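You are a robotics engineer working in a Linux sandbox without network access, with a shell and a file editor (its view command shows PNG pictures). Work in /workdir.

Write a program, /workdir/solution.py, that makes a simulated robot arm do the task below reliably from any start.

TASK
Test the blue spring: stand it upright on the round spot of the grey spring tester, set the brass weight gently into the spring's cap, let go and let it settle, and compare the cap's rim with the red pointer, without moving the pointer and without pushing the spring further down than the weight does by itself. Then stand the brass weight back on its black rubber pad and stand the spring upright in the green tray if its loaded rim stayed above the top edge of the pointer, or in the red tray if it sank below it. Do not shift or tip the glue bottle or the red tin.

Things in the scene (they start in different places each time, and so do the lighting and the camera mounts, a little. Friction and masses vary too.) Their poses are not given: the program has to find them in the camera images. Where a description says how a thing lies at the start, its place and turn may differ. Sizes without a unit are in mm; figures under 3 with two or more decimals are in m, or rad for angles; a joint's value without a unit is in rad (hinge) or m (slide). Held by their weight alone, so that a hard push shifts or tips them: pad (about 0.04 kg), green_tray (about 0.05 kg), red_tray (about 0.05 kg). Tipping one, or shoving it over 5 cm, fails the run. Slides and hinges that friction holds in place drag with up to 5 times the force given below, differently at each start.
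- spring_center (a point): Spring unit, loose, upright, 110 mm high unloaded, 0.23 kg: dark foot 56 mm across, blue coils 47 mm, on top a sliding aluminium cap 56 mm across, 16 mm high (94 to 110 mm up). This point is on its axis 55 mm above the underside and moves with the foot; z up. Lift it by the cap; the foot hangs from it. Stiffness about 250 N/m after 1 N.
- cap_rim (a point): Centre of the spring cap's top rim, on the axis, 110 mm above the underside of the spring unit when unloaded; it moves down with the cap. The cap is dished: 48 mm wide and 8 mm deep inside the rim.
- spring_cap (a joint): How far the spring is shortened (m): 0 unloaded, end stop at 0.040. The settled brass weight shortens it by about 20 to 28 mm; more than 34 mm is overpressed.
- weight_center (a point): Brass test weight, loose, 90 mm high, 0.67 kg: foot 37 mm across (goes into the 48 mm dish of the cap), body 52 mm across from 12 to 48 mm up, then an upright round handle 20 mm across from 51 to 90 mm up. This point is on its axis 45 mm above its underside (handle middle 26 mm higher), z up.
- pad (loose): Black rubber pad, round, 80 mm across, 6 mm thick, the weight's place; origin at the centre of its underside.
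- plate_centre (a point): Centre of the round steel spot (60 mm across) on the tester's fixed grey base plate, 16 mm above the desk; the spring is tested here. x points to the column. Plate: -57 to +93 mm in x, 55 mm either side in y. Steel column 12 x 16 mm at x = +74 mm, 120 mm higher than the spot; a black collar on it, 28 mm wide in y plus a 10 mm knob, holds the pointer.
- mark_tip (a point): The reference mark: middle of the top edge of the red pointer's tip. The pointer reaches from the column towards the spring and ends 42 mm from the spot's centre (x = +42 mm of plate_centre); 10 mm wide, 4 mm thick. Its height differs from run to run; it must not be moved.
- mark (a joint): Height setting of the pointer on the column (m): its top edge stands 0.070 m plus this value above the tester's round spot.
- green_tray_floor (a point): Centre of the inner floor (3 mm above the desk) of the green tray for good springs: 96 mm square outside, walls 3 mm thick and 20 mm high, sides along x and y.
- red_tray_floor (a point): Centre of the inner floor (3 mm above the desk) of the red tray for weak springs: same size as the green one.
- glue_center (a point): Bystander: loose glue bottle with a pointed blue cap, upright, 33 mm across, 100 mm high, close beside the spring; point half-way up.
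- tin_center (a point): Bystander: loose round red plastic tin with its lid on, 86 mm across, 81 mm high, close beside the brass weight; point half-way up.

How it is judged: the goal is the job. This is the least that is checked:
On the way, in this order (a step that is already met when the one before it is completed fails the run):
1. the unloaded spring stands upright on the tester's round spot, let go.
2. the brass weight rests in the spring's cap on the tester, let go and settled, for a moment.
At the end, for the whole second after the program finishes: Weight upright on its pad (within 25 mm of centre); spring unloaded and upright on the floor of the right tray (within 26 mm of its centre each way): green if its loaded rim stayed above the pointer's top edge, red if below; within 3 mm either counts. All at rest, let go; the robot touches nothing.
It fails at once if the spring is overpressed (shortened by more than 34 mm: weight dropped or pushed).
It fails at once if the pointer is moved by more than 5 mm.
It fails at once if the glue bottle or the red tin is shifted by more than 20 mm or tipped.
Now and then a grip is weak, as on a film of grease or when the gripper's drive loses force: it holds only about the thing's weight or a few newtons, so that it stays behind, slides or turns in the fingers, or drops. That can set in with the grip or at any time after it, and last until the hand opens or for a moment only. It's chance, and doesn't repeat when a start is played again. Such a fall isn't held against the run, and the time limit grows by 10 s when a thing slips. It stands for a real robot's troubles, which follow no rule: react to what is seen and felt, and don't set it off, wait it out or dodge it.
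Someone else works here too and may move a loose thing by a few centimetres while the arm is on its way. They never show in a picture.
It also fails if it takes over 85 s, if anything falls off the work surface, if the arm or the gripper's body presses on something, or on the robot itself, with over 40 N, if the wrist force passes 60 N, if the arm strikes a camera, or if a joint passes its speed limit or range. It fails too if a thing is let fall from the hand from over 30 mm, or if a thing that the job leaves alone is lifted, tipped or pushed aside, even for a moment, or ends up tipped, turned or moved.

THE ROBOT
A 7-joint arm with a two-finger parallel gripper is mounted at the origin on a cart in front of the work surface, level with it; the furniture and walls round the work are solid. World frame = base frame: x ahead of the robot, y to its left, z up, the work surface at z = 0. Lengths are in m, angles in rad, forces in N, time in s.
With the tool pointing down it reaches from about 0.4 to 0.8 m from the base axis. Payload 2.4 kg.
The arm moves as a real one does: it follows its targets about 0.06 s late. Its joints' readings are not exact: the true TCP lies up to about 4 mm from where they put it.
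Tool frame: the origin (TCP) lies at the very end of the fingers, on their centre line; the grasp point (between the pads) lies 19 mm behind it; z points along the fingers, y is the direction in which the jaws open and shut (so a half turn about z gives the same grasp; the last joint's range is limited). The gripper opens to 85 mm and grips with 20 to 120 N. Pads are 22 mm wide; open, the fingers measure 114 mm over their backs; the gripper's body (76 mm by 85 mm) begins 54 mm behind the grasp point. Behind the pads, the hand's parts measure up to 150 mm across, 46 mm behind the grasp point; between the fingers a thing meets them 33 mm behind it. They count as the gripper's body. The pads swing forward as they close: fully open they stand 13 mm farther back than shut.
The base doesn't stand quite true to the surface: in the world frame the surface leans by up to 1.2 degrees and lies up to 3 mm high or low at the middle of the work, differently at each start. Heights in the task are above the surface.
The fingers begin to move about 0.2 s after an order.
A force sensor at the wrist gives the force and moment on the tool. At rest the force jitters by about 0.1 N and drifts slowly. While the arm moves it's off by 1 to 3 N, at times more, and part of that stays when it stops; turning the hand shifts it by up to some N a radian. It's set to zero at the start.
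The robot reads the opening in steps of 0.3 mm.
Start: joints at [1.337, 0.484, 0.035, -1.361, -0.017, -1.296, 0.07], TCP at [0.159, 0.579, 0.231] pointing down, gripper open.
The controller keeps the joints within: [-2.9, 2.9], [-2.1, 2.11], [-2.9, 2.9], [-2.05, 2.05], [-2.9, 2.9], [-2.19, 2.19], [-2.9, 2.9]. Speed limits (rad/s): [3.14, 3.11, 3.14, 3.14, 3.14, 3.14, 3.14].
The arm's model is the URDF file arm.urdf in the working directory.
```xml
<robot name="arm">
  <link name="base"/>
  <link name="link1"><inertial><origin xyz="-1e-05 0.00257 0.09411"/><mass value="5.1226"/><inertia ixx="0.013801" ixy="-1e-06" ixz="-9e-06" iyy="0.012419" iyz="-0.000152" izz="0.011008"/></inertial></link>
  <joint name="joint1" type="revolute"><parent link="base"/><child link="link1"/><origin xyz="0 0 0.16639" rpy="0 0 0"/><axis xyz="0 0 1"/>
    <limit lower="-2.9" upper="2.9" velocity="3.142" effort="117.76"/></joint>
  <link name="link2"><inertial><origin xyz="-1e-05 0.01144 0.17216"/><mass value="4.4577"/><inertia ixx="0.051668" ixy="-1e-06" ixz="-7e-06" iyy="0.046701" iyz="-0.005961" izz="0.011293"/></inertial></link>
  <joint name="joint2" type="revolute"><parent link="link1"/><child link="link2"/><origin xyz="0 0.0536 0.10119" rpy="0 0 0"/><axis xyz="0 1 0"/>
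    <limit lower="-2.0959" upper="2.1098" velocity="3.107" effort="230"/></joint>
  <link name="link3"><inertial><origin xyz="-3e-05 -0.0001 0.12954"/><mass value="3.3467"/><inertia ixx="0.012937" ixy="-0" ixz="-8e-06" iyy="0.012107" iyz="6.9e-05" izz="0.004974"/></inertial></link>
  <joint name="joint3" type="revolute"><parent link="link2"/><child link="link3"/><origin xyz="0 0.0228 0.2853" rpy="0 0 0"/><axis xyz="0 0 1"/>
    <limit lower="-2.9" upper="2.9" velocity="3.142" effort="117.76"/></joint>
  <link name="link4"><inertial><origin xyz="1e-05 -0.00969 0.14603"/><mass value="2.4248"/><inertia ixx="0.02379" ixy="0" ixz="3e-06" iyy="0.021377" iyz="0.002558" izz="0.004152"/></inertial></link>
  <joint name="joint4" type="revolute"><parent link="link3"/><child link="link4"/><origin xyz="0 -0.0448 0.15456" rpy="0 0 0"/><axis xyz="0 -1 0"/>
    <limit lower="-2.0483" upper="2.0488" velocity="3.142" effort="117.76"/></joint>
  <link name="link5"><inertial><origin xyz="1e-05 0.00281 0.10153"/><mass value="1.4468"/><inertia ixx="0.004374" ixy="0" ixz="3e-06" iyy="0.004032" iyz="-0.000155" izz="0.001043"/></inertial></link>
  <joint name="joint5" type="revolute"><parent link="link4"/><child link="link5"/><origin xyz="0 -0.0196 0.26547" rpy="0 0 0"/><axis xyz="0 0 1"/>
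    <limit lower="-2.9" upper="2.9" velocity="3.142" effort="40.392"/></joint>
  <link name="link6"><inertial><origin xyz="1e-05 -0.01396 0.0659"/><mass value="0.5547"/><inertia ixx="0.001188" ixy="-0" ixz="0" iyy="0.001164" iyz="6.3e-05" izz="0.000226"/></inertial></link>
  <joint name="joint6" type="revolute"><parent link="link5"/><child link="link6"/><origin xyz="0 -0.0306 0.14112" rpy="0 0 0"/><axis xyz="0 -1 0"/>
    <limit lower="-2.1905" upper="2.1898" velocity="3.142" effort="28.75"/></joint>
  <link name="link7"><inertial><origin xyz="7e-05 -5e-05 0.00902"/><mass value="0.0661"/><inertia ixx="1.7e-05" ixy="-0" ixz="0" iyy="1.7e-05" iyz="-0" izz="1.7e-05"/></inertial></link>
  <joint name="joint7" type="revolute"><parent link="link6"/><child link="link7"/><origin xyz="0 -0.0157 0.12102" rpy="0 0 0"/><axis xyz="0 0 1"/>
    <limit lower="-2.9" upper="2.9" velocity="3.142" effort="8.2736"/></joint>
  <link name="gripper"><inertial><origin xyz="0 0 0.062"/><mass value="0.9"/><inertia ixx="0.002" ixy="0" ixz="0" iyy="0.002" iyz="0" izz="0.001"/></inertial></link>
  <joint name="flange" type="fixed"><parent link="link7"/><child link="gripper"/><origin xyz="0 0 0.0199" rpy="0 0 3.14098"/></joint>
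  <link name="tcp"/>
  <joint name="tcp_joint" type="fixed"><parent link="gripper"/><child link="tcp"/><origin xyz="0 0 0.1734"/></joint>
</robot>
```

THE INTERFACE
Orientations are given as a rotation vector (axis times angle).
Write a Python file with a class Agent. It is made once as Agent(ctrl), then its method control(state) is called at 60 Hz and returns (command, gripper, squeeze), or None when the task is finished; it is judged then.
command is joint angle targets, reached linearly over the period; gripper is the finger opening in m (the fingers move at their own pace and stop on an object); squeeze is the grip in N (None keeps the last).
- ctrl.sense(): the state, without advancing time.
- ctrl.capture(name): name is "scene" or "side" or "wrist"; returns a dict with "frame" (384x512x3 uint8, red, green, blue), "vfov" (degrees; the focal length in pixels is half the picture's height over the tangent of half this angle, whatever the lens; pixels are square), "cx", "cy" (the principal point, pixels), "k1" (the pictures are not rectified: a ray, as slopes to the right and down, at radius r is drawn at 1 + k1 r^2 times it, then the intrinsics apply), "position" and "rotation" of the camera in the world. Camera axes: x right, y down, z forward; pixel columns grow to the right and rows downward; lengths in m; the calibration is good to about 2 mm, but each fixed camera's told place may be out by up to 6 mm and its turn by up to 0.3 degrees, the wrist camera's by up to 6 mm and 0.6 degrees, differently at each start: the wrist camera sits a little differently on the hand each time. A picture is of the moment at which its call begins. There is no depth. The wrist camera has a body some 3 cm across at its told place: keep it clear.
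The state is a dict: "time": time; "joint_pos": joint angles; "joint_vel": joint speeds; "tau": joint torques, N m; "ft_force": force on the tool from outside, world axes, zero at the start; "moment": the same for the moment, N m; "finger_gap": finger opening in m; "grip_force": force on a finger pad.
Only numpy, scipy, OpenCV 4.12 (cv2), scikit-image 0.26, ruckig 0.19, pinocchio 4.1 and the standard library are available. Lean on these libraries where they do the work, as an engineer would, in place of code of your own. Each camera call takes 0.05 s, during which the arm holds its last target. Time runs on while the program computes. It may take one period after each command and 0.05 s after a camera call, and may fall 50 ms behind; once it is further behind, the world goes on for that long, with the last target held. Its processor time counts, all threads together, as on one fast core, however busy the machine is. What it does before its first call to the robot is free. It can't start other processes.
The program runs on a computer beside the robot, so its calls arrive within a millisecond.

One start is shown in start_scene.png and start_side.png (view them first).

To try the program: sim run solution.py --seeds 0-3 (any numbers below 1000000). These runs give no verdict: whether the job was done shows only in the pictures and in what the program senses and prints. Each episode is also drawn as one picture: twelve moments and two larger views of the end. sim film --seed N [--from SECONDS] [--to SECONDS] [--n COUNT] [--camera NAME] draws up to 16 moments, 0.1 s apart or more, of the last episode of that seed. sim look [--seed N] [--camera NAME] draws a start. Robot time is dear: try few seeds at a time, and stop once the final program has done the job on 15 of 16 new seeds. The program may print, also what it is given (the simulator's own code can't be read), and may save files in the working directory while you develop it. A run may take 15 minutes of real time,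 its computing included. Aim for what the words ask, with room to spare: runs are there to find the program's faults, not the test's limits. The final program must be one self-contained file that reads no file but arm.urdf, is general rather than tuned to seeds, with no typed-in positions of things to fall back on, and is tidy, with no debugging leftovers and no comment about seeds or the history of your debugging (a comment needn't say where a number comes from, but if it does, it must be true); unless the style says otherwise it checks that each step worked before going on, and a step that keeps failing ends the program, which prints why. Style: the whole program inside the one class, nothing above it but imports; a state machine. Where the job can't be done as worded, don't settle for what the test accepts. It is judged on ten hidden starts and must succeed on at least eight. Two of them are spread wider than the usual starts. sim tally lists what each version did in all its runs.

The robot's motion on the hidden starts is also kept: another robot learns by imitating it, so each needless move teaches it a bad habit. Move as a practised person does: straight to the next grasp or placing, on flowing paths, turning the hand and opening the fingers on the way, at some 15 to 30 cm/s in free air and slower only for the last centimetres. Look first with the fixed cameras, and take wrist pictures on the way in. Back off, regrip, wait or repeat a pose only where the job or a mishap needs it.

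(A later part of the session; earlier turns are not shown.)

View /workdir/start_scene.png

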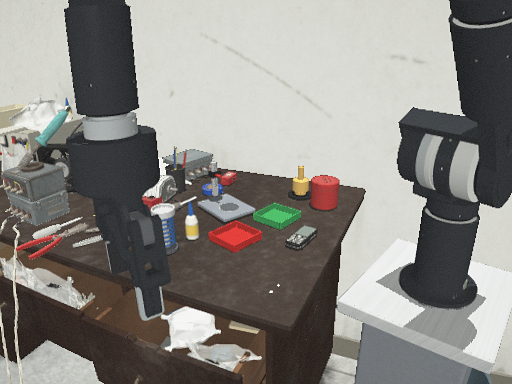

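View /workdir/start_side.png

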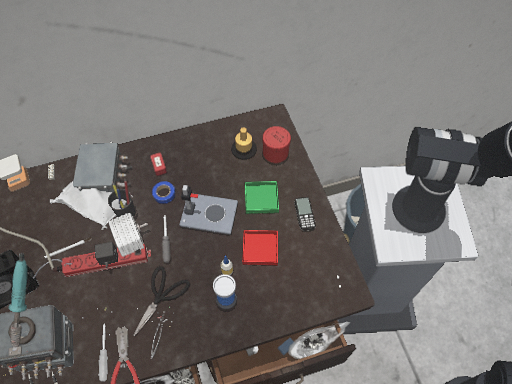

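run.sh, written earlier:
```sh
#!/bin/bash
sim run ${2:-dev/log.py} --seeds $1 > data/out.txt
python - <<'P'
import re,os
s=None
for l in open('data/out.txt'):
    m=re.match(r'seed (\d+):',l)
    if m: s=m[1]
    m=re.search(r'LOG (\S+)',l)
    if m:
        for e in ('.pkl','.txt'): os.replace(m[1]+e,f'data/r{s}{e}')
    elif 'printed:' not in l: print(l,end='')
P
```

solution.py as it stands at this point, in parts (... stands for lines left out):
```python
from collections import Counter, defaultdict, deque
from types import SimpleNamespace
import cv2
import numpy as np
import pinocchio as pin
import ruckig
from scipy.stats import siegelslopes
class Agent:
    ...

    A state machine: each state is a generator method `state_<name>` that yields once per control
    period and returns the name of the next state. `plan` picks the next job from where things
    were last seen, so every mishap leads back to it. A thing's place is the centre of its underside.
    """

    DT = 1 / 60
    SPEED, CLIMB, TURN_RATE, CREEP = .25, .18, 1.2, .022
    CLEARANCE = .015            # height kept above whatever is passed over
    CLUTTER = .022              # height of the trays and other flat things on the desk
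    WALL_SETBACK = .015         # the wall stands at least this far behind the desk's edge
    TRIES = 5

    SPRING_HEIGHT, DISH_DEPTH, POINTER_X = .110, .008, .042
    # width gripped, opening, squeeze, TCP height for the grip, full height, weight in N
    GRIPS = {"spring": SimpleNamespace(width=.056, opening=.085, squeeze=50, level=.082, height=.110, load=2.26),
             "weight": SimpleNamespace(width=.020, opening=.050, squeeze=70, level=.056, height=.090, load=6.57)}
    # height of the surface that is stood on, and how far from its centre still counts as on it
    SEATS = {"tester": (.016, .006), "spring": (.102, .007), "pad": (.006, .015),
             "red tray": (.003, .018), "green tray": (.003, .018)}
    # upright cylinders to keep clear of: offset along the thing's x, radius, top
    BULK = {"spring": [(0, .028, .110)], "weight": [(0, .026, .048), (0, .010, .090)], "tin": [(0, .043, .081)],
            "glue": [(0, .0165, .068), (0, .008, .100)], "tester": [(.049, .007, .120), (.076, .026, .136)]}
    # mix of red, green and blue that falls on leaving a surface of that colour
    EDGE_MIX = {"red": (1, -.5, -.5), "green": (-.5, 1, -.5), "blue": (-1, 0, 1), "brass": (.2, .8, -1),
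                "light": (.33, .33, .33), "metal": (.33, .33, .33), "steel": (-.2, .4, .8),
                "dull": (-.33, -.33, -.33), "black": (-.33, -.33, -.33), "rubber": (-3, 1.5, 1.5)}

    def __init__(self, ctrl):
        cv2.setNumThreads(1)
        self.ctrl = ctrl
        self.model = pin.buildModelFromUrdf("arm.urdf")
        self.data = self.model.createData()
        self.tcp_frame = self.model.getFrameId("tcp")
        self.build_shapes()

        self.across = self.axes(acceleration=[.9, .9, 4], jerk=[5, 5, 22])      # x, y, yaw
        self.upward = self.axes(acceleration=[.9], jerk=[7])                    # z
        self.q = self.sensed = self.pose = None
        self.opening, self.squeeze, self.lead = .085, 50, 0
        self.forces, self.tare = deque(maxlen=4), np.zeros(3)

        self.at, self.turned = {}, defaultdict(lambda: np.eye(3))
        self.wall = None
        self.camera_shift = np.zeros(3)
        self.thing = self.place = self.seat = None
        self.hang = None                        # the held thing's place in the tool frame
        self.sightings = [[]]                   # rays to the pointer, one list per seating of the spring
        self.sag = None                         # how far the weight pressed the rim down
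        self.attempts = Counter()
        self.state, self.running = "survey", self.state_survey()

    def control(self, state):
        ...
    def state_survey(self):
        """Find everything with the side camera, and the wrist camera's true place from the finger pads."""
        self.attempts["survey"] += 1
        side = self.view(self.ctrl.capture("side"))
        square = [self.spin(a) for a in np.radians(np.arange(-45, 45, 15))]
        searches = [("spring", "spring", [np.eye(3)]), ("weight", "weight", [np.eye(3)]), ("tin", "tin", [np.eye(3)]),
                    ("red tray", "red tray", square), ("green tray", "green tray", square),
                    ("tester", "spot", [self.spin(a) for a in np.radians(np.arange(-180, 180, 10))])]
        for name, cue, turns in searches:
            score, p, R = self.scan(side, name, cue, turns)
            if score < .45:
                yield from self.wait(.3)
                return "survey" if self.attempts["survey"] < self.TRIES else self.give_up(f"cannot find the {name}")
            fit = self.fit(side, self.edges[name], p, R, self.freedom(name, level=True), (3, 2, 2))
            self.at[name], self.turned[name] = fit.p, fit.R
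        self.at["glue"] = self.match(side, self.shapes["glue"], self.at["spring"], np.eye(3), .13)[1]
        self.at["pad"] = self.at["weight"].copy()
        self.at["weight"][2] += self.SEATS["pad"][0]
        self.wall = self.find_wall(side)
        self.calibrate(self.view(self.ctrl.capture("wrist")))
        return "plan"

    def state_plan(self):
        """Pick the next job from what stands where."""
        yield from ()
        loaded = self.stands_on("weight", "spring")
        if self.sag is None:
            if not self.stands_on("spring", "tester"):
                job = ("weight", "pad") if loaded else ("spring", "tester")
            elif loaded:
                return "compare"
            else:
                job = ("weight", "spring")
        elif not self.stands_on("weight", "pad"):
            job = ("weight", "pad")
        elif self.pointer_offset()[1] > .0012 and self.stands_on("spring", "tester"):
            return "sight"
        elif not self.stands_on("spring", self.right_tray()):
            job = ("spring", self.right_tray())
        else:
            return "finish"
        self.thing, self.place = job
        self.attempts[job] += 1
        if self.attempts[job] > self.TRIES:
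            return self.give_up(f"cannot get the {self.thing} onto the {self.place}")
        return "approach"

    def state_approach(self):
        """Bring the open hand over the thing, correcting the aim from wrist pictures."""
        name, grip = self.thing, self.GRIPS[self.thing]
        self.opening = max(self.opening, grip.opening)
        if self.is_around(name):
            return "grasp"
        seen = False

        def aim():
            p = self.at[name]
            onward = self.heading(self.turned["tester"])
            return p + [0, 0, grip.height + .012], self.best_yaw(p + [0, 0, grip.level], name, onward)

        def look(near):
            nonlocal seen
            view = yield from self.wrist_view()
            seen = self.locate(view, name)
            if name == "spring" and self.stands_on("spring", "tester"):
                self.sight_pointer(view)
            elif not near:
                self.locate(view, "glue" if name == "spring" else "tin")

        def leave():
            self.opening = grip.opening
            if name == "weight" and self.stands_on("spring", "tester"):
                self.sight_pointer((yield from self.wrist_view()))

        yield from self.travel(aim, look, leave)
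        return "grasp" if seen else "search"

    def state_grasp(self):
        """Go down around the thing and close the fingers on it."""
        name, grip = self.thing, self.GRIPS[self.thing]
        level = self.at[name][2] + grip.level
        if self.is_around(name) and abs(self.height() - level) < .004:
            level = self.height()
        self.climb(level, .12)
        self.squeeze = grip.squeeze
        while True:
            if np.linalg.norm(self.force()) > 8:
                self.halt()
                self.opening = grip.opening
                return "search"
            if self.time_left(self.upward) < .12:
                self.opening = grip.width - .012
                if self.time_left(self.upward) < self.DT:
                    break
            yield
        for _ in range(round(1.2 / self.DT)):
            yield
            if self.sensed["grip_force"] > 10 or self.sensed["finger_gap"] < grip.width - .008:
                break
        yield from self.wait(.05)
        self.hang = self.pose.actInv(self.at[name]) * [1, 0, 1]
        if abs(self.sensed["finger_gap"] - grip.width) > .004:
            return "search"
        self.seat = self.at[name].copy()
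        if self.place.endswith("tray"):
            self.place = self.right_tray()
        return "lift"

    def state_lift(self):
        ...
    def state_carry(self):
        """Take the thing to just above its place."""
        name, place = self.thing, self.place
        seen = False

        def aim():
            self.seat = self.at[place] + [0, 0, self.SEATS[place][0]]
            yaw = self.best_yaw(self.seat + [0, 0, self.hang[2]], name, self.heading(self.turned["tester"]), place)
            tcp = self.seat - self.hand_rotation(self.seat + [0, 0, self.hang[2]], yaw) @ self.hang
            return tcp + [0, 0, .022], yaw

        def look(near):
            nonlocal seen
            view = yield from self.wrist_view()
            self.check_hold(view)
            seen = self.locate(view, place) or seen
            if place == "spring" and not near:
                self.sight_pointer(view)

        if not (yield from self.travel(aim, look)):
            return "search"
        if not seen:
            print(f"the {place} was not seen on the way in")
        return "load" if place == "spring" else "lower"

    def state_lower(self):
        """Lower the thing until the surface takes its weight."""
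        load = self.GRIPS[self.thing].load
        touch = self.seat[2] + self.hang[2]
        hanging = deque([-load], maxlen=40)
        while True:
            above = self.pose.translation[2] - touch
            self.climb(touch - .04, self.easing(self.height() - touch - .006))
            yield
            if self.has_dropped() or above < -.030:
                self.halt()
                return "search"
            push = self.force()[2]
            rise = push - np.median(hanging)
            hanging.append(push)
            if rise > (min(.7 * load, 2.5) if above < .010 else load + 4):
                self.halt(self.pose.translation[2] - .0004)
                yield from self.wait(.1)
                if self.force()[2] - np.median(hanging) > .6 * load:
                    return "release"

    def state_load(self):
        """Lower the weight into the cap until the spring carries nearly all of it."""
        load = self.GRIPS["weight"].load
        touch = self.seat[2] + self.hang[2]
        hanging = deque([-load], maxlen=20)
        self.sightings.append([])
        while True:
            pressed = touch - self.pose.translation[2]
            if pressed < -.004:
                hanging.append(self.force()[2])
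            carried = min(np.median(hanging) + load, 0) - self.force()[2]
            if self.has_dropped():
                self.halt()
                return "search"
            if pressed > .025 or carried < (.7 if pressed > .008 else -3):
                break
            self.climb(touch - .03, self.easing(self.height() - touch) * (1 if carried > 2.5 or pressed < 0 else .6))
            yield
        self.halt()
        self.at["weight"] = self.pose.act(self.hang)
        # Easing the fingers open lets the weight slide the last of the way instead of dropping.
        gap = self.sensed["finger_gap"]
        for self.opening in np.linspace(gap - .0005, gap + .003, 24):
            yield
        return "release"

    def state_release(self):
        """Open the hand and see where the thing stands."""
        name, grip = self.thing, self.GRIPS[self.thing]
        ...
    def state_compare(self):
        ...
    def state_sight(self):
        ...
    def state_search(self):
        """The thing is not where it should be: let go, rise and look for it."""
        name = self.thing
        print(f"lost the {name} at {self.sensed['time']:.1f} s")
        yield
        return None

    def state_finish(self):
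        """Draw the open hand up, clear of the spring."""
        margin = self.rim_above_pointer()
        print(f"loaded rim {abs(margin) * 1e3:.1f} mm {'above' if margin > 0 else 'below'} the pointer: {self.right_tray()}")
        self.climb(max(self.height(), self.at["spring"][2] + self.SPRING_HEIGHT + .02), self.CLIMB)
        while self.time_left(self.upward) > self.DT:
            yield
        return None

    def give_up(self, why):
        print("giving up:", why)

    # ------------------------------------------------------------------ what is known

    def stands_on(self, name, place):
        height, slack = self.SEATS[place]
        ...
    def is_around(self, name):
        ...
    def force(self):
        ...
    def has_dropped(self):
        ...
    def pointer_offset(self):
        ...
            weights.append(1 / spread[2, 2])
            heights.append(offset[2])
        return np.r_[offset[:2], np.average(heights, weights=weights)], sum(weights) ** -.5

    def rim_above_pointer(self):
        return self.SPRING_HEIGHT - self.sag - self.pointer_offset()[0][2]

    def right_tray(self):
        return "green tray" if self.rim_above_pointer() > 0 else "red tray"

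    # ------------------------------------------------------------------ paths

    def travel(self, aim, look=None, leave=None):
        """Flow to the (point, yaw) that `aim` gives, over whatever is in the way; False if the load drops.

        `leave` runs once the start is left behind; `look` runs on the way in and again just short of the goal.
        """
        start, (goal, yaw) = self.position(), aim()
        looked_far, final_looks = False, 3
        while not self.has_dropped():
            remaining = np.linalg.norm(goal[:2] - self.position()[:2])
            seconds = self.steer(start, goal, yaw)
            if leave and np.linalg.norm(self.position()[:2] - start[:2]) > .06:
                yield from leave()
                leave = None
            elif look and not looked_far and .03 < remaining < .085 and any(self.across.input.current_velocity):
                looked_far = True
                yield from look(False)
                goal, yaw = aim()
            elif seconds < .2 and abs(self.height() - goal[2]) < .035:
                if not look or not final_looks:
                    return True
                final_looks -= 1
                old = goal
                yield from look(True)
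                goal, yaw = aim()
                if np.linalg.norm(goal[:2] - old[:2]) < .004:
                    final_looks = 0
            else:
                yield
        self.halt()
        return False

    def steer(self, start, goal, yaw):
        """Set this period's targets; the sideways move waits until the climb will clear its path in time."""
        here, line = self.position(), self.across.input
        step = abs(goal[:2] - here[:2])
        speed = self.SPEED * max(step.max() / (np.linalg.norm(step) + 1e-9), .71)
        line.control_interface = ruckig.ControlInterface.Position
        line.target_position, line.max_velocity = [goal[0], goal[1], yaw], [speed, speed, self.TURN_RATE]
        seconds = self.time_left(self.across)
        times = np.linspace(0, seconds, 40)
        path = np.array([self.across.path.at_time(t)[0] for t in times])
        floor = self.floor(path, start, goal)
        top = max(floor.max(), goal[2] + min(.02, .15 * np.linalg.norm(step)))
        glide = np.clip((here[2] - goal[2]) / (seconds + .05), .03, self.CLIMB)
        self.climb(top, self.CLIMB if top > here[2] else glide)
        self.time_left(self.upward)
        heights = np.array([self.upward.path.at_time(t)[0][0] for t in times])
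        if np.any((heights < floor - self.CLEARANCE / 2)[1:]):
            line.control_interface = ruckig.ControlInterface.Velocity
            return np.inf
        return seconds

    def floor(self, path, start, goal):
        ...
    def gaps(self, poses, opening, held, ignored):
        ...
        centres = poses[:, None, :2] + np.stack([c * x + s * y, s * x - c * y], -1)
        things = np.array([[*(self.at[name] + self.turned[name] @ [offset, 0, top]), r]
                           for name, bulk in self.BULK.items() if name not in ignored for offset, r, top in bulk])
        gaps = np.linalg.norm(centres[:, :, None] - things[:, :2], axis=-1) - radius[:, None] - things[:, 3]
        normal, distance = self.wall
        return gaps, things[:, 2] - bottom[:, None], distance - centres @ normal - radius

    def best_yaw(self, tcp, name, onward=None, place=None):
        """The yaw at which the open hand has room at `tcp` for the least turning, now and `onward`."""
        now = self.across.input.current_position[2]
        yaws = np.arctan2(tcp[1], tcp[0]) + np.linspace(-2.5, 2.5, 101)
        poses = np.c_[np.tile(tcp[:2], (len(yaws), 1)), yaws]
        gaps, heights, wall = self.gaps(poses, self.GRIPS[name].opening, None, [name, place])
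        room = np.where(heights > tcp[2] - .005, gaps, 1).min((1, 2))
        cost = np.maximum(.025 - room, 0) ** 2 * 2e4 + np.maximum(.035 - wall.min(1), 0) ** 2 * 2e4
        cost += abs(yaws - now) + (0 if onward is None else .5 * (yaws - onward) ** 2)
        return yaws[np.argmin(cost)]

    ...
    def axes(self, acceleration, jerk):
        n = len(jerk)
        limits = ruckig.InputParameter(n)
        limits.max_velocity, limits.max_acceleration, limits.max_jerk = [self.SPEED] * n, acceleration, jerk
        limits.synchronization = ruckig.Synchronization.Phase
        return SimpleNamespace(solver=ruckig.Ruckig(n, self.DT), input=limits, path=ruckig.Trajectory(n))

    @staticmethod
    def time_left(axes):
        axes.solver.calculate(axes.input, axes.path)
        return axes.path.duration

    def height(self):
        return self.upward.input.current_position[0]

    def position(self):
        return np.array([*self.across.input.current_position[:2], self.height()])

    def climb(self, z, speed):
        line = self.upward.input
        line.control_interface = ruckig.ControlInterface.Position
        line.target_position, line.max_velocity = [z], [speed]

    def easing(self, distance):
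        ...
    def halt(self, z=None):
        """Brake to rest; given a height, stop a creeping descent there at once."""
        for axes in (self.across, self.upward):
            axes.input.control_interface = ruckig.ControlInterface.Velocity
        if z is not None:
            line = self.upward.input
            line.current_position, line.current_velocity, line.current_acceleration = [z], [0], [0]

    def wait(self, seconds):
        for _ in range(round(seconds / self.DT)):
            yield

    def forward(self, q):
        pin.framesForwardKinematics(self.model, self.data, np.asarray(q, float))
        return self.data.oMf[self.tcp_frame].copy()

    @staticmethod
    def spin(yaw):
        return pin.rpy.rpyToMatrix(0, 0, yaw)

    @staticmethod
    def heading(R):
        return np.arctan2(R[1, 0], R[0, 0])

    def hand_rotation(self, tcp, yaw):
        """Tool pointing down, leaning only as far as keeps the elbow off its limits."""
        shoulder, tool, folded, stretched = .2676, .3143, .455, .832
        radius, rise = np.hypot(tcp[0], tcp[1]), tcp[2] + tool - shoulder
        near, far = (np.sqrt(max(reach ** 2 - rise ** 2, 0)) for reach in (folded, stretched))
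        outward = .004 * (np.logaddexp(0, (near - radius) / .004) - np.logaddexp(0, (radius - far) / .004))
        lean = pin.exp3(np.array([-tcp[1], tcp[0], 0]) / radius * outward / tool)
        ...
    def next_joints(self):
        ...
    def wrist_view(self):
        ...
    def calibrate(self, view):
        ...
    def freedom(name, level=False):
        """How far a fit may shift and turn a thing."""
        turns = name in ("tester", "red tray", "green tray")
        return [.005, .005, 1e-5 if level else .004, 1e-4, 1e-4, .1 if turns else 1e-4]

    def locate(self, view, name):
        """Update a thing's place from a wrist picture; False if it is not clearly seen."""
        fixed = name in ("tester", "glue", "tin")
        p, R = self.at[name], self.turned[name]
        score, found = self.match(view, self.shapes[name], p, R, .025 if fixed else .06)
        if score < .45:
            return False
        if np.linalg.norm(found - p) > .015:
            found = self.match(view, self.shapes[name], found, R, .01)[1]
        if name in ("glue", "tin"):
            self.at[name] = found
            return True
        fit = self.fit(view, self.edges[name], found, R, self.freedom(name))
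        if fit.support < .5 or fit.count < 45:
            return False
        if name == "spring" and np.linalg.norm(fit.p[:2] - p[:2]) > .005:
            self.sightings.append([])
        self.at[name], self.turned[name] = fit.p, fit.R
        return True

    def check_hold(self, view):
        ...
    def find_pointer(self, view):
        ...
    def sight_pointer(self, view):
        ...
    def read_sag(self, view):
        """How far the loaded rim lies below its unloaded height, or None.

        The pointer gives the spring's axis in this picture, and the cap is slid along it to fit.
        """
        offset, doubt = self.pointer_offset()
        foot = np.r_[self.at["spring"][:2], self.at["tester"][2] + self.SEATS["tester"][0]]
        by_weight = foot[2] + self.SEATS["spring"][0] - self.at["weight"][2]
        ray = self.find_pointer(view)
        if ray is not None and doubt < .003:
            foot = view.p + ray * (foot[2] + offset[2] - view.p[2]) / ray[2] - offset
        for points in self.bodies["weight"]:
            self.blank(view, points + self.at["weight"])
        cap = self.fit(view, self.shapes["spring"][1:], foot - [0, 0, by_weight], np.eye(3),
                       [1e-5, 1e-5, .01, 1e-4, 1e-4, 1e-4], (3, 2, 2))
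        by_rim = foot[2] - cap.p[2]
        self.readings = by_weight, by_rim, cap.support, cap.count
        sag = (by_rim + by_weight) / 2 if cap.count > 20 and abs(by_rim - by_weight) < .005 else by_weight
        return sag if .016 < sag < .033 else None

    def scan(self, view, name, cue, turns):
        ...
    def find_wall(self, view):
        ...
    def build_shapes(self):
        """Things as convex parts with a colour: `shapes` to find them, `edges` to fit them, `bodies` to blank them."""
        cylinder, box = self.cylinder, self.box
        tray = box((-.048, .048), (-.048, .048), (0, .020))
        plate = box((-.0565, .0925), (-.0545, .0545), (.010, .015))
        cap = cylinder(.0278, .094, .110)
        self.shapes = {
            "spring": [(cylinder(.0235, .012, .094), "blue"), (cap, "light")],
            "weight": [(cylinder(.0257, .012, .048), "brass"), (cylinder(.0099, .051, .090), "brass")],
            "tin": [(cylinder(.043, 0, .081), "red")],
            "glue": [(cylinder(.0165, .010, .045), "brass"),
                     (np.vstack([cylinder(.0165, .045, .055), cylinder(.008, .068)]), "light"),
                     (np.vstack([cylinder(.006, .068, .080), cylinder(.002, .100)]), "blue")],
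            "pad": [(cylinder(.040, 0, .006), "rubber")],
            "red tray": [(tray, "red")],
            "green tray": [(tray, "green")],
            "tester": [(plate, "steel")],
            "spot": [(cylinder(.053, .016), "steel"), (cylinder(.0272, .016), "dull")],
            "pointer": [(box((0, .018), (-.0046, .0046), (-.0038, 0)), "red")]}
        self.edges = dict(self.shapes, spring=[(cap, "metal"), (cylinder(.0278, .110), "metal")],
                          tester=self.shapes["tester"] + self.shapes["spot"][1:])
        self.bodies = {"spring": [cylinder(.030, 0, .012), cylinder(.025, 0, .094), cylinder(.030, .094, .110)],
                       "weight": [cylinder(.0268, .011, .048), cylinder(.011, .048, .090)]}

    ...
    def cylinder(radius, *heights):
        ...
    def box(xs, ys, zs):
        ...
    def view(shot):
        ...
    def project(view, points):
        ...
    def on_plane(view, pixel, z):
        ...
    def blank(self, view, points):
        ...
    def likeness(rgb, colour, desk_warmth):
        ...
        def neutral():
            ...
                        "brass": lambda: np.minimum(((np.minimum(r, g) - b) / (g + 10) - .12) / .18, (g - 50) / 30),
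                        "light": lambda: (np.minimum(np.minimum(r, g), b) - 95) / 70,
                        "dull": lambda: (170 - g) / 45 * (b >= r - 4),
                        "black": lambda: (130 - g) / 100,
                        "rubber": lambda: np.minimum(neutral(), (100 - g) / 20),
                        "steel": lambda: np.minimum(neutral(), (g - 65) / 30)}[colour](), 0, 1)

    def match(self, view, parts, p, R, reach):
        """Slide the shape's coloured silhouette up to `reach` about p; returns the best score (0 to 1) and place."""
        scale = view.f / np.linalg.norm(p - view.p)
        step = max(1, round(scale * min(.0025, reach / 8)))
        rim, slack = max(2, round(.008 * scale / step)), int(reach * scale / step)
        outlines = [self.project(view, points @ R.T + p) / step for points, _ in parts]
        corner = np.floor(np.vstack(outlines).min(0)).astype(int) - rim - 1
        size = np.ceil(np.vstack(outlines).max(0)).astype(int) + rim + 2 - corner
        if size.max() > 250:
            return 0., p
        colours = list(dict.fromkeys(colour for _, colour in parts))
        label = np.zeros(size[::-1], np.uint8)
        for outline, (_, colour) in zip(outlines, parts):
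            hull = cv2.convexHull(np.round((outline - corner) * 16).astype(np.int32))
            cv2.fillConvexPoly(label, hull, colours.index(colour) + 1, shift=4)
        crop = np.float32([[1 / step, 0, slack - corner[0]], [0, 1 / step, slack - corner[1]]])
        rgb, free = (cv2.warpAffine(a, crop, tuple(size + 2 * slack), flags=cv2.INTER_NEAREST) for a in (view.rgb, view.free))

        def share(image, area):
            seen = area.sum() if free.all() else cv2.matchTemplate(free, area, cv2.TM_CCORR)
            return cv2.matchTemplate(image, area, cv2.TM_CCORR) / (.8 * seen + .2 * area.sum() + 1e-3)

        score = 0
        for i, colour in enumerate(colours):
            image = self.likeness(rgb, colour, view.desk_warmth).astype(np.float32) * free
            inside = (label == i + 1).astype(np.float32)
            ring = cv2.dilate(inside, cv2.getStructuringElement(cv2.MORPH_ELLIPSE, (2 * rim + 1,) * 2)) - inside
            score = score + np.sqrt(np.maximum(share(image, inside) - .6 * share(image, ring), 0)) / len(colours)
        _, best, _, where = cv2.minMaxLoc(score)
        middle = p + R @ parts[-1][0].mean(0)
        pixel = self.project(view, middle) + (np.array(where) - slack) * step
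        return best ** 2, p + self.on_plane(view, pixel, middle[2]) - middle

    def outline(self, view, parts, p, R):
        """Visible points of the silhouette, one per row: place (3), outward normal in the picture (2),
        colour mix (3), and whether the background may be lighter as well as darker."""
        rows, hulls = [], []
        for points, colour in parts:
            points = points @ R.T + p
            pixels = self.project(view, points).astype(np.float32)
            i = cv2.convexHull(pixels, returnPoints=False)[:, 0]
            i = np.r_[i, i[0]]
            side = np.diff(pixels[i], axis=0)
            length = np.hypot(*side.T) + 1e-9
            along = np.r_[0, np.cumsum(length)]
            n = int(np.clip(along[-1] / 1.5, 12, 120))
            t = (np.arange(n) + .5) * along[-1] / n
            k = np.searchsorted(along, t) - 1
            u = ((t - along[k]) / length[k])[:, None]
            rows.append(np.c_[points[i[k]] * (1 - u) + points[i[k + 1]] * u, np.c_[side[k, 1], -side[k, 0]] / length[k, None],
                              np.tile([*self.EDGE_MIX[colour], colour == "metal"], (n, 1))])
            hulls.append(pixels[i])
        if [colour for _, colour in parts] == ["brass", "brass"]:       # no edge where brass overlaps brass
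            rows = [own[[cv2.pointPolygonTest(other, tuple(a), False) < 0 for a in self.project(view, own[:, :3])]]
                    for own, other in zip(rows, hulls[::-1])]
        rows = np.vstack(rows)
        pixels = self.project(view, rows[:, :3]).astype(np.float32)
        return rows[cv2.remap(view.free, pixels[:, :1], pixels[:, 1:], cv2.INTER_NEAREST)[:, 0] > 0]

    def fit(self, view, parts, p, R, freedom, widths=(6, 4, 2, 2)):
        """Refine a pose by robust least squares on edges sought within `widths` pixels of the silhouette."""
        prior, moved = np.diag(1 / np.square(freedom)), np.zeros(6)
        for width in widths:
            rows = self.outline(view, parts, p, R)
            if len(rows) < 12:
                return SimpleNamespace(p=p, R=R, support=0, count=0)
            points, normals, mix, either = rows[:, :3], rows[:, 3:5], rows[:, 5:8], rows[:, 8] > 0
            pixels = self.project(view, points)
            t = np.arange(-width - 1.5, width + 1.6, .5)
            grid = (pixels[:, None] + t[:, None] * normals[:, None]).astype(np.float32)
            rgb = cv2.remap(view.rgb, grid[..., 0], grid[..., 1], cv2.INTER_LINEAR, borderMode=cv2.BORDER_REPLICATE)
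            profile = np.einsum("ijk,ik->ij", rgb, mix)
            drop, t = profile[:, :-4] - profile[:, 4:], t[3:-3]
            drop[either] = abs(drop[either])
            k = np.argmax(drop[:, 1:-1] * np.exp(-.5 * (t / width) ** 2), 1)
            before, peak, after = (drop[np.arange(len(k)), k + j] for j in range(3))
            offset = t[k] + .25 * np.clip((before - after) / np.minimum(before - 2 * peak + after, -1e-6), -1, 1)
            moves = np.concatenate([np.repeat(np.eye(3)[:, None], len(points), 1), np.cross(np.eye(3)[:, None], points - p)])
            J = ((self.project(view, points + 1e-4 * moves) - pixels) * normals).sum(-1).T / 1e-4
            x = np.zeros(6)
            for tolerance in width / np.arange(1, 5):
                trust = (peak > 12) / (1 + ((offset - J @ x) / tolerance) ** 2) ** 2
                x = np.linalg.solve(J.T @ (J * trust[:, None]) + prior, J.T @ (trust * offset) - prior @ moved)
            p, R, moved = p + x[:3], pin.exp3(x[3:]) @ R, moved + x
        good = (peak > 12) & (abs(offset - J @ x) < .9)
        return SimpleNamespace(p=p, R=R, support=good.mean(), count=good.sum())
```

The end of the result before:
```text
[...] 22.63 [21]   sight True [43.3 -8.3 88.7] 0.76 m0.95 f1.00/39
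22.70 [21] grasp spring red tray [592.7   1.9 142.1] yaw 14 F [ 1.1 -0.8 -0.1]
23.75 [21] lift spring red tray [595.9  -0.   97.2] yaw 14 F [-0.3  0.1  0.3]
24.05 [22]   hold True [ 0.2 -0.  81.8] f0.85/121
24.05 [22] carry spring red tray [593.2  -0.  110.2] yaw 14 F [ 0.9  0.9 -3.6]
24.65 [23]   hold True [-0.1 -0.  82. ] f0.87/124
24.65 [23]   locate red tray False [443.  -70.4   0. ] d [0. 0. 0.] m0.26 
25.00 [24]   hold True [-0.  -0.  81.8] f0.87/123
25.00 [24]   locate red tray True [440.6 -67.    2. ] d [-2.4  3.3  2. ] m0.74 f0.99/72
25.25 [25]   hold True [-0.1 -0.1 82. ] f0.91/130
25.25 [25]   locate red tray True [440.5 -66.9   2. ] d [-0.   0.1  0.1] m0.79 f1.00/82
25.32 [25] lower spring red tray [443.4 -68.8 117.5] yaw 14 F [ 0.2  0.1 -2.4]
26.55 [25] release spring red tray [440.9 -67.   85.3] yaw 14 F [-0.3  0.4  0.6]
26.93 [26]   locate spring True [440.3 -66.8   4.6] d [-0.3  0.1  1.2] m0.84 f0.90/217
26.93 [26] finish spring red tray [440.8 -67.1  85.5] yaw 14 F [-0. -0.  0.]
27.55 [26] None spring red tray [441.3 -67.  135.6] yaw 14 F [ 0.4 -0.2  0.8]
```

```bash
cd /workdir; cat > dev/ed.py <<'E'
def edit(pairs,f='solution.py'):
    s=open(f).read()
    for a,b in pairs:
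        if isinstance(a,tuple):
            i=s.index(a[0]); j=s.index(a[1],i); s=s[:i]+b+s[j:]
        else:
            assert s.count(a)==1,(s.count(a),a); s=s.replace(a,b)
    open(f,'w').write(s)
E
python - <<'E'
import sys; sys.path.insert(0,'dev')
from ed import edit
edit([
(('    # mix of red, green','    def __init__'),'\n'),
('"tester": [(.049, .007, .120), (.076, .026, .136)]}','"tester": [(.049, .007, .120), (.074, .021, .136)]}'),
('''        self.sag = None ''','''        self.felt_sag = None                    # the same as sag, from the force while loading
        self.sag = None '''),
('''        self.felt_sag = None                    # the same as sag, from the force while loading
        self.sag = None                         # how far the weight pressed the rim down
''','''        self.sag = None                         # how far the weight pressed the rim down
        self.felt_sag = None                    # the same, from the force while loading
'''),
('''        elif self.pointer_offset()[1] > .0012 and self.stands_on("spring", "tester"):
            return "sight"
''',''),
('''        return "grasp" if seen else "search"
''','''        if not seen:
            return "search"
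        if self.place.endswith("tray") and self.stands_on("spring", "tester") and not self.is_sure():
            return "sight"
        return "grasp"
'''),
("if self.time_left(self.upward) < .12:","if self.time_left(self.upward) < .22:"),
('''            self.climb(touch - .04, self.easing(self.height() - touch - .006))
''','''            self.descend(touch + .005, self.GRIPS[self.thing].creep)
'''),
("height=.110, load=2.26)","height=.110, load=2.26, creep=.022)"),("height=.090, load=6.57)","height=.090, load=6.57, creep=.014)"),
("SPEED, CLIMB, TURN_RATE, CREEP = .25, .18, 1.2, .022","SPEED, CLIMB, TURN_RATE = .25, .18, 1.2"),
("full height, weight in N","full height, weight in N, speed of setting down"),
(('        hanging = deque([-load], maxlen=20)','        self.at["weight"] = self.pose.act'),'''        hanging, ramp = deque([-load], maxlen=20), []
        self.sightings.append([])
        while True:
            pressed = touch - self.pose.translation[2]
            if pressed < -.003:
                hanging.append(self.force()[2])
            if pressed > -.008:
                ramp.append((pressed, self.forces[-1][2]))
            carried = min(np.median(hanging) + load, 0) - self.force()[2]
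            if self.has_dropped():
                self.halt()
                return "search"
            if pressed > .025 or carried < (.7 if pressed > .008 else -3):
                break
            self.descend(touch + .008, .024 if carried > 2.5 else .015)
            yield
        self.halt()
'''),
('''        for self.opening in np.linspace(gap - .0005, gap + .003, 24):
            yield
        return "release"
''','''        for self.opening in np.linspace(gap - .0005, gap + .003, 24):
            yield
            if self.sensed["grip_force"] > self.squeeze / 2:
                ramp.append((touch - self.pose.translation[2], self.forces[-1][2]))
        self.ramp = np.array(ramp)
        return "release"
'''),
('''        self.felt_sag = None                    # the same, from the force while loading
''','''        self.ramp = None                        # (depth, force) while the weight was lowered into the cap
'''),
('''    def right_tray(self):''','''    def is_sure(self):
        return self.pointer_offset()[1] < max(.001, abs(self.rim_above_pointer()) / 3)

    def felt_sag(self):
        """Depth from first touch of the cap to where the force ramp leaves nothing on the hand, or None."""
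        if self.ramp is None or np.ptp(self.ramp[:, 0]) < .018:
            return None
        depth, force = self.ramp.T
        fits = []
        for touch in np.arange(-.006, .008, .0002):
            A = np.c_[np.ones(len(depth)), depth > touch, np.maximum(depth - touch, 0)]
            x = np.linalg.lstsq(A, force, rcond=None)[0]
            fits.append((np.std(A @ x - force), *x))
        scatter, hanging, preload, stiffness = min(fits)
        return (self.tare[2] - hanging - preload) / stiffness if scatter < .6 and 150 < stiffness < 350 else None

    def right_tray(self):'''),
("np.linalg.norm(self.position()[:2] - start[:2]) > .06:","np.linalg.norm(self.position()[:2] - start[:2]) > .07:"),
(('        top = max(floor.max()','        self.time_left(self.upward)\n        heights'),'''        top = max(floor.max(), goal[2])
        self.climb(top, self.CLIMB, seconds if top < here[2] - .003 else None)
'''),
("        gaps, heights, wall = self.gaps(poses, self.GRIPS[name].opening, None, [name, place])","        gaps, heights, wall = self.gaps(poses, self.GRIPS[name].opening, None, [name])"),
("name, onward=None, place=None):","name, onward=None):"),
('self.heading(self.turned["tester"]), place)','self.heading(self.turned["tester"]))'),
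(('    def climb(self','    def halt('),'''    def climb(self, z, speed, seconds=None, end_speed=0):
        line = self.upward.input
        line.control_interface, line.minimum_duration = ruckig.ControlInterface.Position, seconds
        line.target_position, line.target_velocity, line.max_velocity = [z], [end_speed], [speed]

    def descend(self, z, creep):
        """Go down briskly to z, and on from there at a creep."""
        self.climb(z, self.CLIMB, end_speed=-creep)
        if self.height() < z + .002:
            self.upward.input.control_interface = ruckig.ControlInterface.Velocity

'''),
('''            axes.input.control_interface = ruckig.ControlInterface.Velocity
''','''            axes.input.control_interface, axes.input.minimum_duration = ruckig.ControlInterface.Velocity, None
            axes.input.target_velocity = [0] * axes.input.degrees_of_freedom
'''),
('''        return [.005, .005, 1e-5 if level else .004, 1e-4, 1e-4, .1 if turns else 1e-4]''','''        tilt = .012 if name == "weight" and not level else 1e-4
        return [.005, .005, 1e-5 if level else .004, tilt, tilt, .1 if turns else 1e-4]'''),
('''        self.at[name], self.turned[name] = fit.p, fit.R
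        return True''','''        self.at[name], self.turned[name] = fit.p, self.spin(self.heading(fit.R))
        return True'''),
(('        by_rim = foot[2] - cap.p[2]','    def scan('),'''        by_rim = foot[2] - cap.p[2] if cap.count > 20 else None
        self.readings = np.array([by_rim, by_weight, self.felt_sag()], float) * 1e3
        sag = np.median([s for s in (by_rim, by_weight, self.felt_sag()) if s is not None])
        return sag if .016 < sag < .033 else None

'''),
('''    def match(self, view''','''    @staticmethod
    def contrast(rgb, colour):
        """A signal that falls on leaving a surface of that colour."""
        r, g, b = rgb[..., 0], rgb[..., 1], rgb[..., 2]
        return {"red": lambda: r - np.maximum(g, b), "green": lambda: g - np.maximum(r, b), "blue": lambda: b - r,
                "brass": lambda: np.minimum(r, g) - b, "rubber": lambda: 1.5 * (g + b) - 3 * r,
                "steel": lambda: .8 * b + .4 * g - .2 * r, "light": lambda: g, "metal": lambda: g,
                "dull": lambda: -g, "black": lambda: -g}[colour]()

    def match(self, view'''),
(('        """Visible points of the silhouette','        rows, hulls = [], []'),'''        """Visible points of the silhouette, one per row: place (3), outward normal in the picture (2), part."""
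'''),
('''        rows, hulls = [], []
        for points, colour in parts:''','''        rows, hulls = [], []
        for part, (points, _) in enumerate(parts):'''),
('''            rows.append(np.c_[points[i[k]] * (1 - u) + points[i[k + 1]] * u, np.c_[side[k, 1], -side[k, 0]] / length[k, None],
                              np.tile([*self.EDGE_MIX[colour], colour == "metal"], (n, 1))])''','''            normals = np.c_[side[k, 1], -side[k, 0]] / length[k, None]
            rows.append(np.c_[points[i[k]] * (1 - u) + points[i[k + 1]] * u, normals, np.full(n, part)])'''),
("points, normals, mix, either = rows[:, :3], rows[:, 3:5], rows[:, 5:8], rows[:, 8] > 0","points, normals = rows[:, :3], rows[:, 3:5]"),
(('            profile = np.einsum','            k = np.argmax(drop'),'''            drop, t = np.zeros((len(rows), len(t) - 4)), t[3:-3]
            for part, (_, colour) in enumerate(parts):
                own = rows[:, 5] == part
                profile = self.contrast(rgb[own], colour)
                fall = profile[:, :-4] - profile[:, 4:]
                drop[own] = abs(fall) if colour == "metal" else fall    # the cap meets lighter things too
'''),
])
E
sed -i '/^def ev/,$d' dev/t5.py; cat >> dev/t5.py <<'E'
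def ev(x,tl):
    parts=[(a.cylinder(x[4],x[0],x[1]),'brass'),(a.cylinder(x[2],.051,x[3]),'brass')]
    return [a.fit(v,parts,p,np.eye(3),[.005,.005,.004,tl,tl,1e-4]) for v,p in data]
for tl in (1e-4,.012):
  for x in [(.012,.048,.0099,.09,.0257),(.012,.048,.0096,.09,.0257),(.012,.048,.0096,.09,.0255),(.012,.048,.0096,.089,.0257),(.013,.048,.0096,.09,.0257),(.012,.049,.0096,.09,.0257)]:
    r=ev(x,tl); print(x,np.mean([f.support for f in r]).round(3),np.array([f.p[2]*1e3 for f in r]),np.degrees([f.R[:2,2] for f in r[3::5]]).ravel())
E
python dev/t5.py; grep -h "locate tester" data/r[234].txt
```

```text
(0.012, 0.048, 0.0099, 0.09, 0.0257) 0.917 [ 7.   7.  88.7 88.5  6.3  3.6  2.9 89.  89.   2.4  4.6  4.3 87.8 87.9  2.5] [ 0. -0.  0. -0.  0.  0.]
(0.012, 0.048, 0.0096, 0.09, 0.0257) 0.944 [ 7.4  7.3 89.2 89.   6.9  3.6  3.4 89.6 89.6  3.   4.8  4.1 88.5 88.8  3.3] [ 0. -0. -0. -0.  0.  0.]
(0.012, 0.048, 0.0096, 0.09, 0.0255) 0.904 [ 8.5  8.4 89.7 89.5  7.4  5.   4.6 90.1 90.1  3.4  6.2  5.7 88.9 89.   3.7] [ 0. -0. -0. -0.  0.  0.]
(0.012, 0.048, 0.0096, 0.089, 0.0257) 0.926 [ 8.4  8.1 90.5 90.3  8.3  3.6  3.8 91.  91.   4.5  5.1  4.1 89.9 90.   4.7] [ 0. -0. -0.  0.  0.  0.]
(0.013, 0.048, 0.0096, 0.09, 0.0257) 0.95 [ 8.1  7.7 89.6 89.4  7.4  4.1  3.8 90.  90.   3.4  5.6  4.4 89.  89.2  3.8] [ 0. -0. -0.  0.  0.  0.]
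(0.012, 0.049, 0.0096, 0.09, 0.0257) 0.915 [ 6.8  6.7 89.1 88.9  6.9  2.1  2.6 89.7 89.6  3.1  3.3  2.7 88.4 88.6  3.3] [ 0. -0. -0.  0.  0.  0.]
(0.012, 0.048, 0.0099, 0.09, 0.0257) 0.988 [ 8.2  7.7 89.2 88.8  6.6  3.6  2.9 88.8 88.8  2.1  5.1  5.1 90.  90.4  4.5] [ 0.5 -0.2 -0.  -0.2  1.3  0.2]
(0.012, 0.048, 0.0096, 0.09, 0.0257) 0.986 [ 8.3  7.9 89.8 89.3  7.1  3.6  2.9 89.2 89.2  2.7  5.3  5.1 90.5 90.7  5.1] [ 0.4 -0.3 -0.2 -0.2  1.1  0.2]
(0.012, 0.048, 0.0096, 0.09, 0.0255) 0.988 [ 9.7  9.3 90.5 90.2  7.9  5.1  4.4 90.  90.   3.4  6.6  6.5 91.4 91.8  5.9] [ 0.6 -0.2 -0.  -0.   1.3  0.2]
(0.012, 0.048, 0.0096, 0.089, 0.0257) 0.965 [ 8.4  7.9 90.9 90.3  7.8  3.6  3.  90.  89.8  3.8  5.4  5.  90.5 90.6  5.3] [ 0.2 -0.3 -0.6 -0.4  0.4  0.1]
(0.013, 0.048, 0.0096, 0.09, 0.0257) 0.991 [ 8.9  8.1 90.1 89.7  7.4  4.1  3.2 89.5 89.6  3.   6.   5.3 90.9 91.1  5.4] [ 0.3 -0.3 -0.3 -0.2  1.1  0.2]
(0.012, 0.049, 0.0096, 0.09, 0.0257) 0.939 [ 6.9  6.6 90.1 89.2  6.9  2.2  1.8 89.1 88.5  2.8  3.7  3.8 89.1 89.3  4. ] [ 0.3 -0.3 -0.5 -0.3  0.4  0. ]
7.00 [5]   locate tester True [ 510.3 -113.7   -5.1] d [-9.9 -9.1 -5.1] m0.87 f0.96/192
7.93 [6]   locate tester True [ 509.7 -114.6   -5.4] d [-0.6 -0.9 -0.3] m0.71 f0.85/118
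5.78 [5]   locate tester True [ 585.7 -122.5   -0.7] d [-3.8  7.  -0.7] m0.71 f0.85/82
6.12 [6]   locate tester True [ 585.9 -123.    -3.5] d [ 0.2 -0.5 -2.8] m0.79 f0.90/120
6.37 [5]   locate tester True [595.   -0.2  -0.1] d [-3.4  2.2 -0.1] m0.76 f0.92/218
6.75 [6]   locate tester True [595.4  -0.2  -1.6] d [ 0.4 -0.  -1.5] m0.75 f0.91/133
```

```bash
cd /workdir; python - <<'E'
import sys; sys.path.insert(0,'dev')
from ed import edit
edit([
('(cylinder(.0257, .012, .048), "brass"), (cylinder(.0099, .051, .090), "brass")','(cylinder(.0256, .0125, .048), "brass"), (cylinder(.0098, .051, .090), "brass")'),
(('''        name = self.thing
        print(f"lost''','    def state_finish'),'''        name = self.thing
        print(f"lost the {name} at {self.sensed['time']:.1f} s")
        self.attempts["search"] += 1
        if self.attempts["search"] > self.TRIES:
            return self.give_up(f"keep losing the {name}")
        if self.hang is not None:
            self.at[name], self.hang = self.pose.act(self.hang), None
        self.at[name][2] = self.at["tester"][2]
        self.opening = self.GRIPS[name].opening
        self.halt()
        yield from self.wait(.45)
        self.climb(.22, self.CLIMB)
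        while self.time_left(self.upward) > .1:
            yield
        view = yield from self.wrist_view()
        self.ctrl.capture("side")
        if self.locate(view, name):
            return "plan"
        return None

'''),
])
E
dev/run.sh 5-10; grep -h " sag " data/r{5,6,7,8,9,10}.txt; grep -H False data/r{5,6,7,8,9,10}.txt | cut -c1-120; python dev/plot.py data/r5.pkl
```

View /workdir/pics/g.png

```text
seed 5: ran (32.03 s, 0.15 s of it while the program computed)
  peaks (forces smoothed over 0.04 s; joint_speed as a share of its limit): {'wrist_N': 8.61, 'joint_speed': 0.36}
    the spring lags in the fingers
    loaded rim 14.6 mm above the pointer: green tray
seed 6: ran (30.98 s, 0.13 s of it while the program computed)
  peaks (forces smoothed over 0.04 s; joint_speed as a share of its limit): {'wrist_N': 58.4, 'joint_speed': 0.23}
    the weight lags in the fingers
    loaded rim 15.7 mm below the pointer: red tray
seed 7: ran (27.41 s, 0.12 s of it while the program computed)
  peaks (forces smoothed over 0.04 s; joint_speed as a share of its limit): {'wrist_N': 8.73, 'joint_speed': 0.21}
    loaded rim 5.6 mm above the pointer: green tray
seed 8: ran (29.65 s, 0.05 s of it while the program computed)
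  peaks (forces smoothed over 0.04 s; joint_speed as a share of its limit): {'wrist_N': 8.56, 'joint_speed': 0.52}; upsets: ['green_tray was moved 16 mm at 3.0 s']
    loaded rim 11.8 mm below the pointer: red tray
seed 9: ran (17.65 s, 0.22 s of it while the program computed)
  peaks (forces smoothed over 0.04 s; joint_speed as a share of its limit): {'wrist_N': 8.65, 'joint_speed': 0.33}
    lost the weight at 15.5 s
seed 10: ran (26.32 s, 0.1 s of it while the program computed)
  peaks (forces smoothed over 0.04 s; joint_speed as a share of its limit): {'wrist_N': 9.14, 'joint_speed': 0.27}
    loaded rim 1.7 mm below the pointer: red tray
seed 5 drawn, picture: /workdir/pics/film_28_5.png
seed 6 drawn, picture: /workdir/pics/film_28_6.png
seed 7 drawn, picture: /workdir/pics/film_28_7.png
seed 8 drawn, picture: /workdir/pics/film_28_8.png
seed 9 drawn, picture: /workdir/pics/film_28_9.png
seed 10 drawn, picture: /workdir/pics/film_28_10.png
6 run
15.82 [15]   sag 0.024229027101886152 [24.7 24.2 23.9] f0.42/23
17.47 [17]   sag 0.024783608364654333 [20.9 25.2 24.8] f0.67/40
15.78 [15]   sag 0.024648534002157264 [26.1 23.8 24.6] f0.50/30
16.83 [15]   sag 0.02379459691336723 [21.3 23.8 25.4] f0.68/40
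14.48 [15]   sag 0.02447689146090208 [17.2 24.5 24.5] f0.64/37
15.37 [15]   sag 0.023812686324565298 [20.6 24.4 23.8] f0.55/33
data/r5.txt:3.76 [2]   locate spring False [ 526.2 -253.3   -0. ] d [0. 0. 0.] m0.45 
data/r5.txt:9.53 [8]   sight False [42.  -5.  80.9] 18.00 m0.72 f0.97/32
data/r5.txt:11.89 [12]   sight False [42.3 -4.9 81.7] 18.00 m0.69 f0.96/24
data/r5.txt:12.26 [13]   locate spring False [575.1  88.1  13. ] d [0. 0. 0.] m0.42 
data/r5.txt:20.01 [20]   locate spring False [575.1  88.1  13. ] d [0. 0. 0.] m0.28 
data/r5.txt:20.01 [20]   sight False [42.3 -4.9 81.7] 18.00 m0.66 f0.62/20
data/r5.txt:25.93 [27]   sight False [39.8 -5.8 71. ] 0.61 m0.97 f0.61/27
data/r5.txt:26.04 [28]   sight False [39.8 -5.8 71. ] 0.61 m0.96 f0.62/28
data/r5.txt:27.88 [30]   locate green tray False [439.3 160.4   0. ] d [0. 0. 0.] m0.07 
data/r6.txt:6.88 [7]   sight False [40.8 -2.6 83.5] 30.00 m0.94 f0.60/30
data/r6.txt:7.68 [8]   sight False [40.8 -2.6 83.5] 30.00 m0.85 f0.62/29
data/r6.txt:13.60 [15]   locate spring False [552.1  60.   16.3] d [0. 0. 0.] m0.61 f0.44/64
data/r6.txt:22.78 [22]   sight False [43.1 -0.1 88.7] 17.27 m0.91 f0.74/34
data/r6.txt:23.15 [23]   sight False [43.1 -0.  88.8] 17.27 m0.82 f0.62/25
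data/r6.txt:26.93 [29]   locate red tray False [411.5 124.3   0. ] d [0. 0. 0.] m0.11 
data/r8.txt:6.63 [7]   sight False [41.3  5.3 82.6] 30.00 m0.92 f0.63/31
data/r9.txt:6.92 [7]   sight False [41.5  5.1 83.1] 30.00 m0.79 f0.63/31
data/r9.txt:16.25 [18]   locate weight False [576.1 -88.2  -4.6] d [0. 0. 0.] m0.63 f0.42/40
data/r10.txt:7.43 [7]   sight False [41.1 -7.3 83.8] 30.00 m0.84 f0.63/31
data/r10.txt:22.27 [23]   locate red tray False [476.4 -89.4   0. ] d [0. 0. 0.] m0.72 f1.00/44
```

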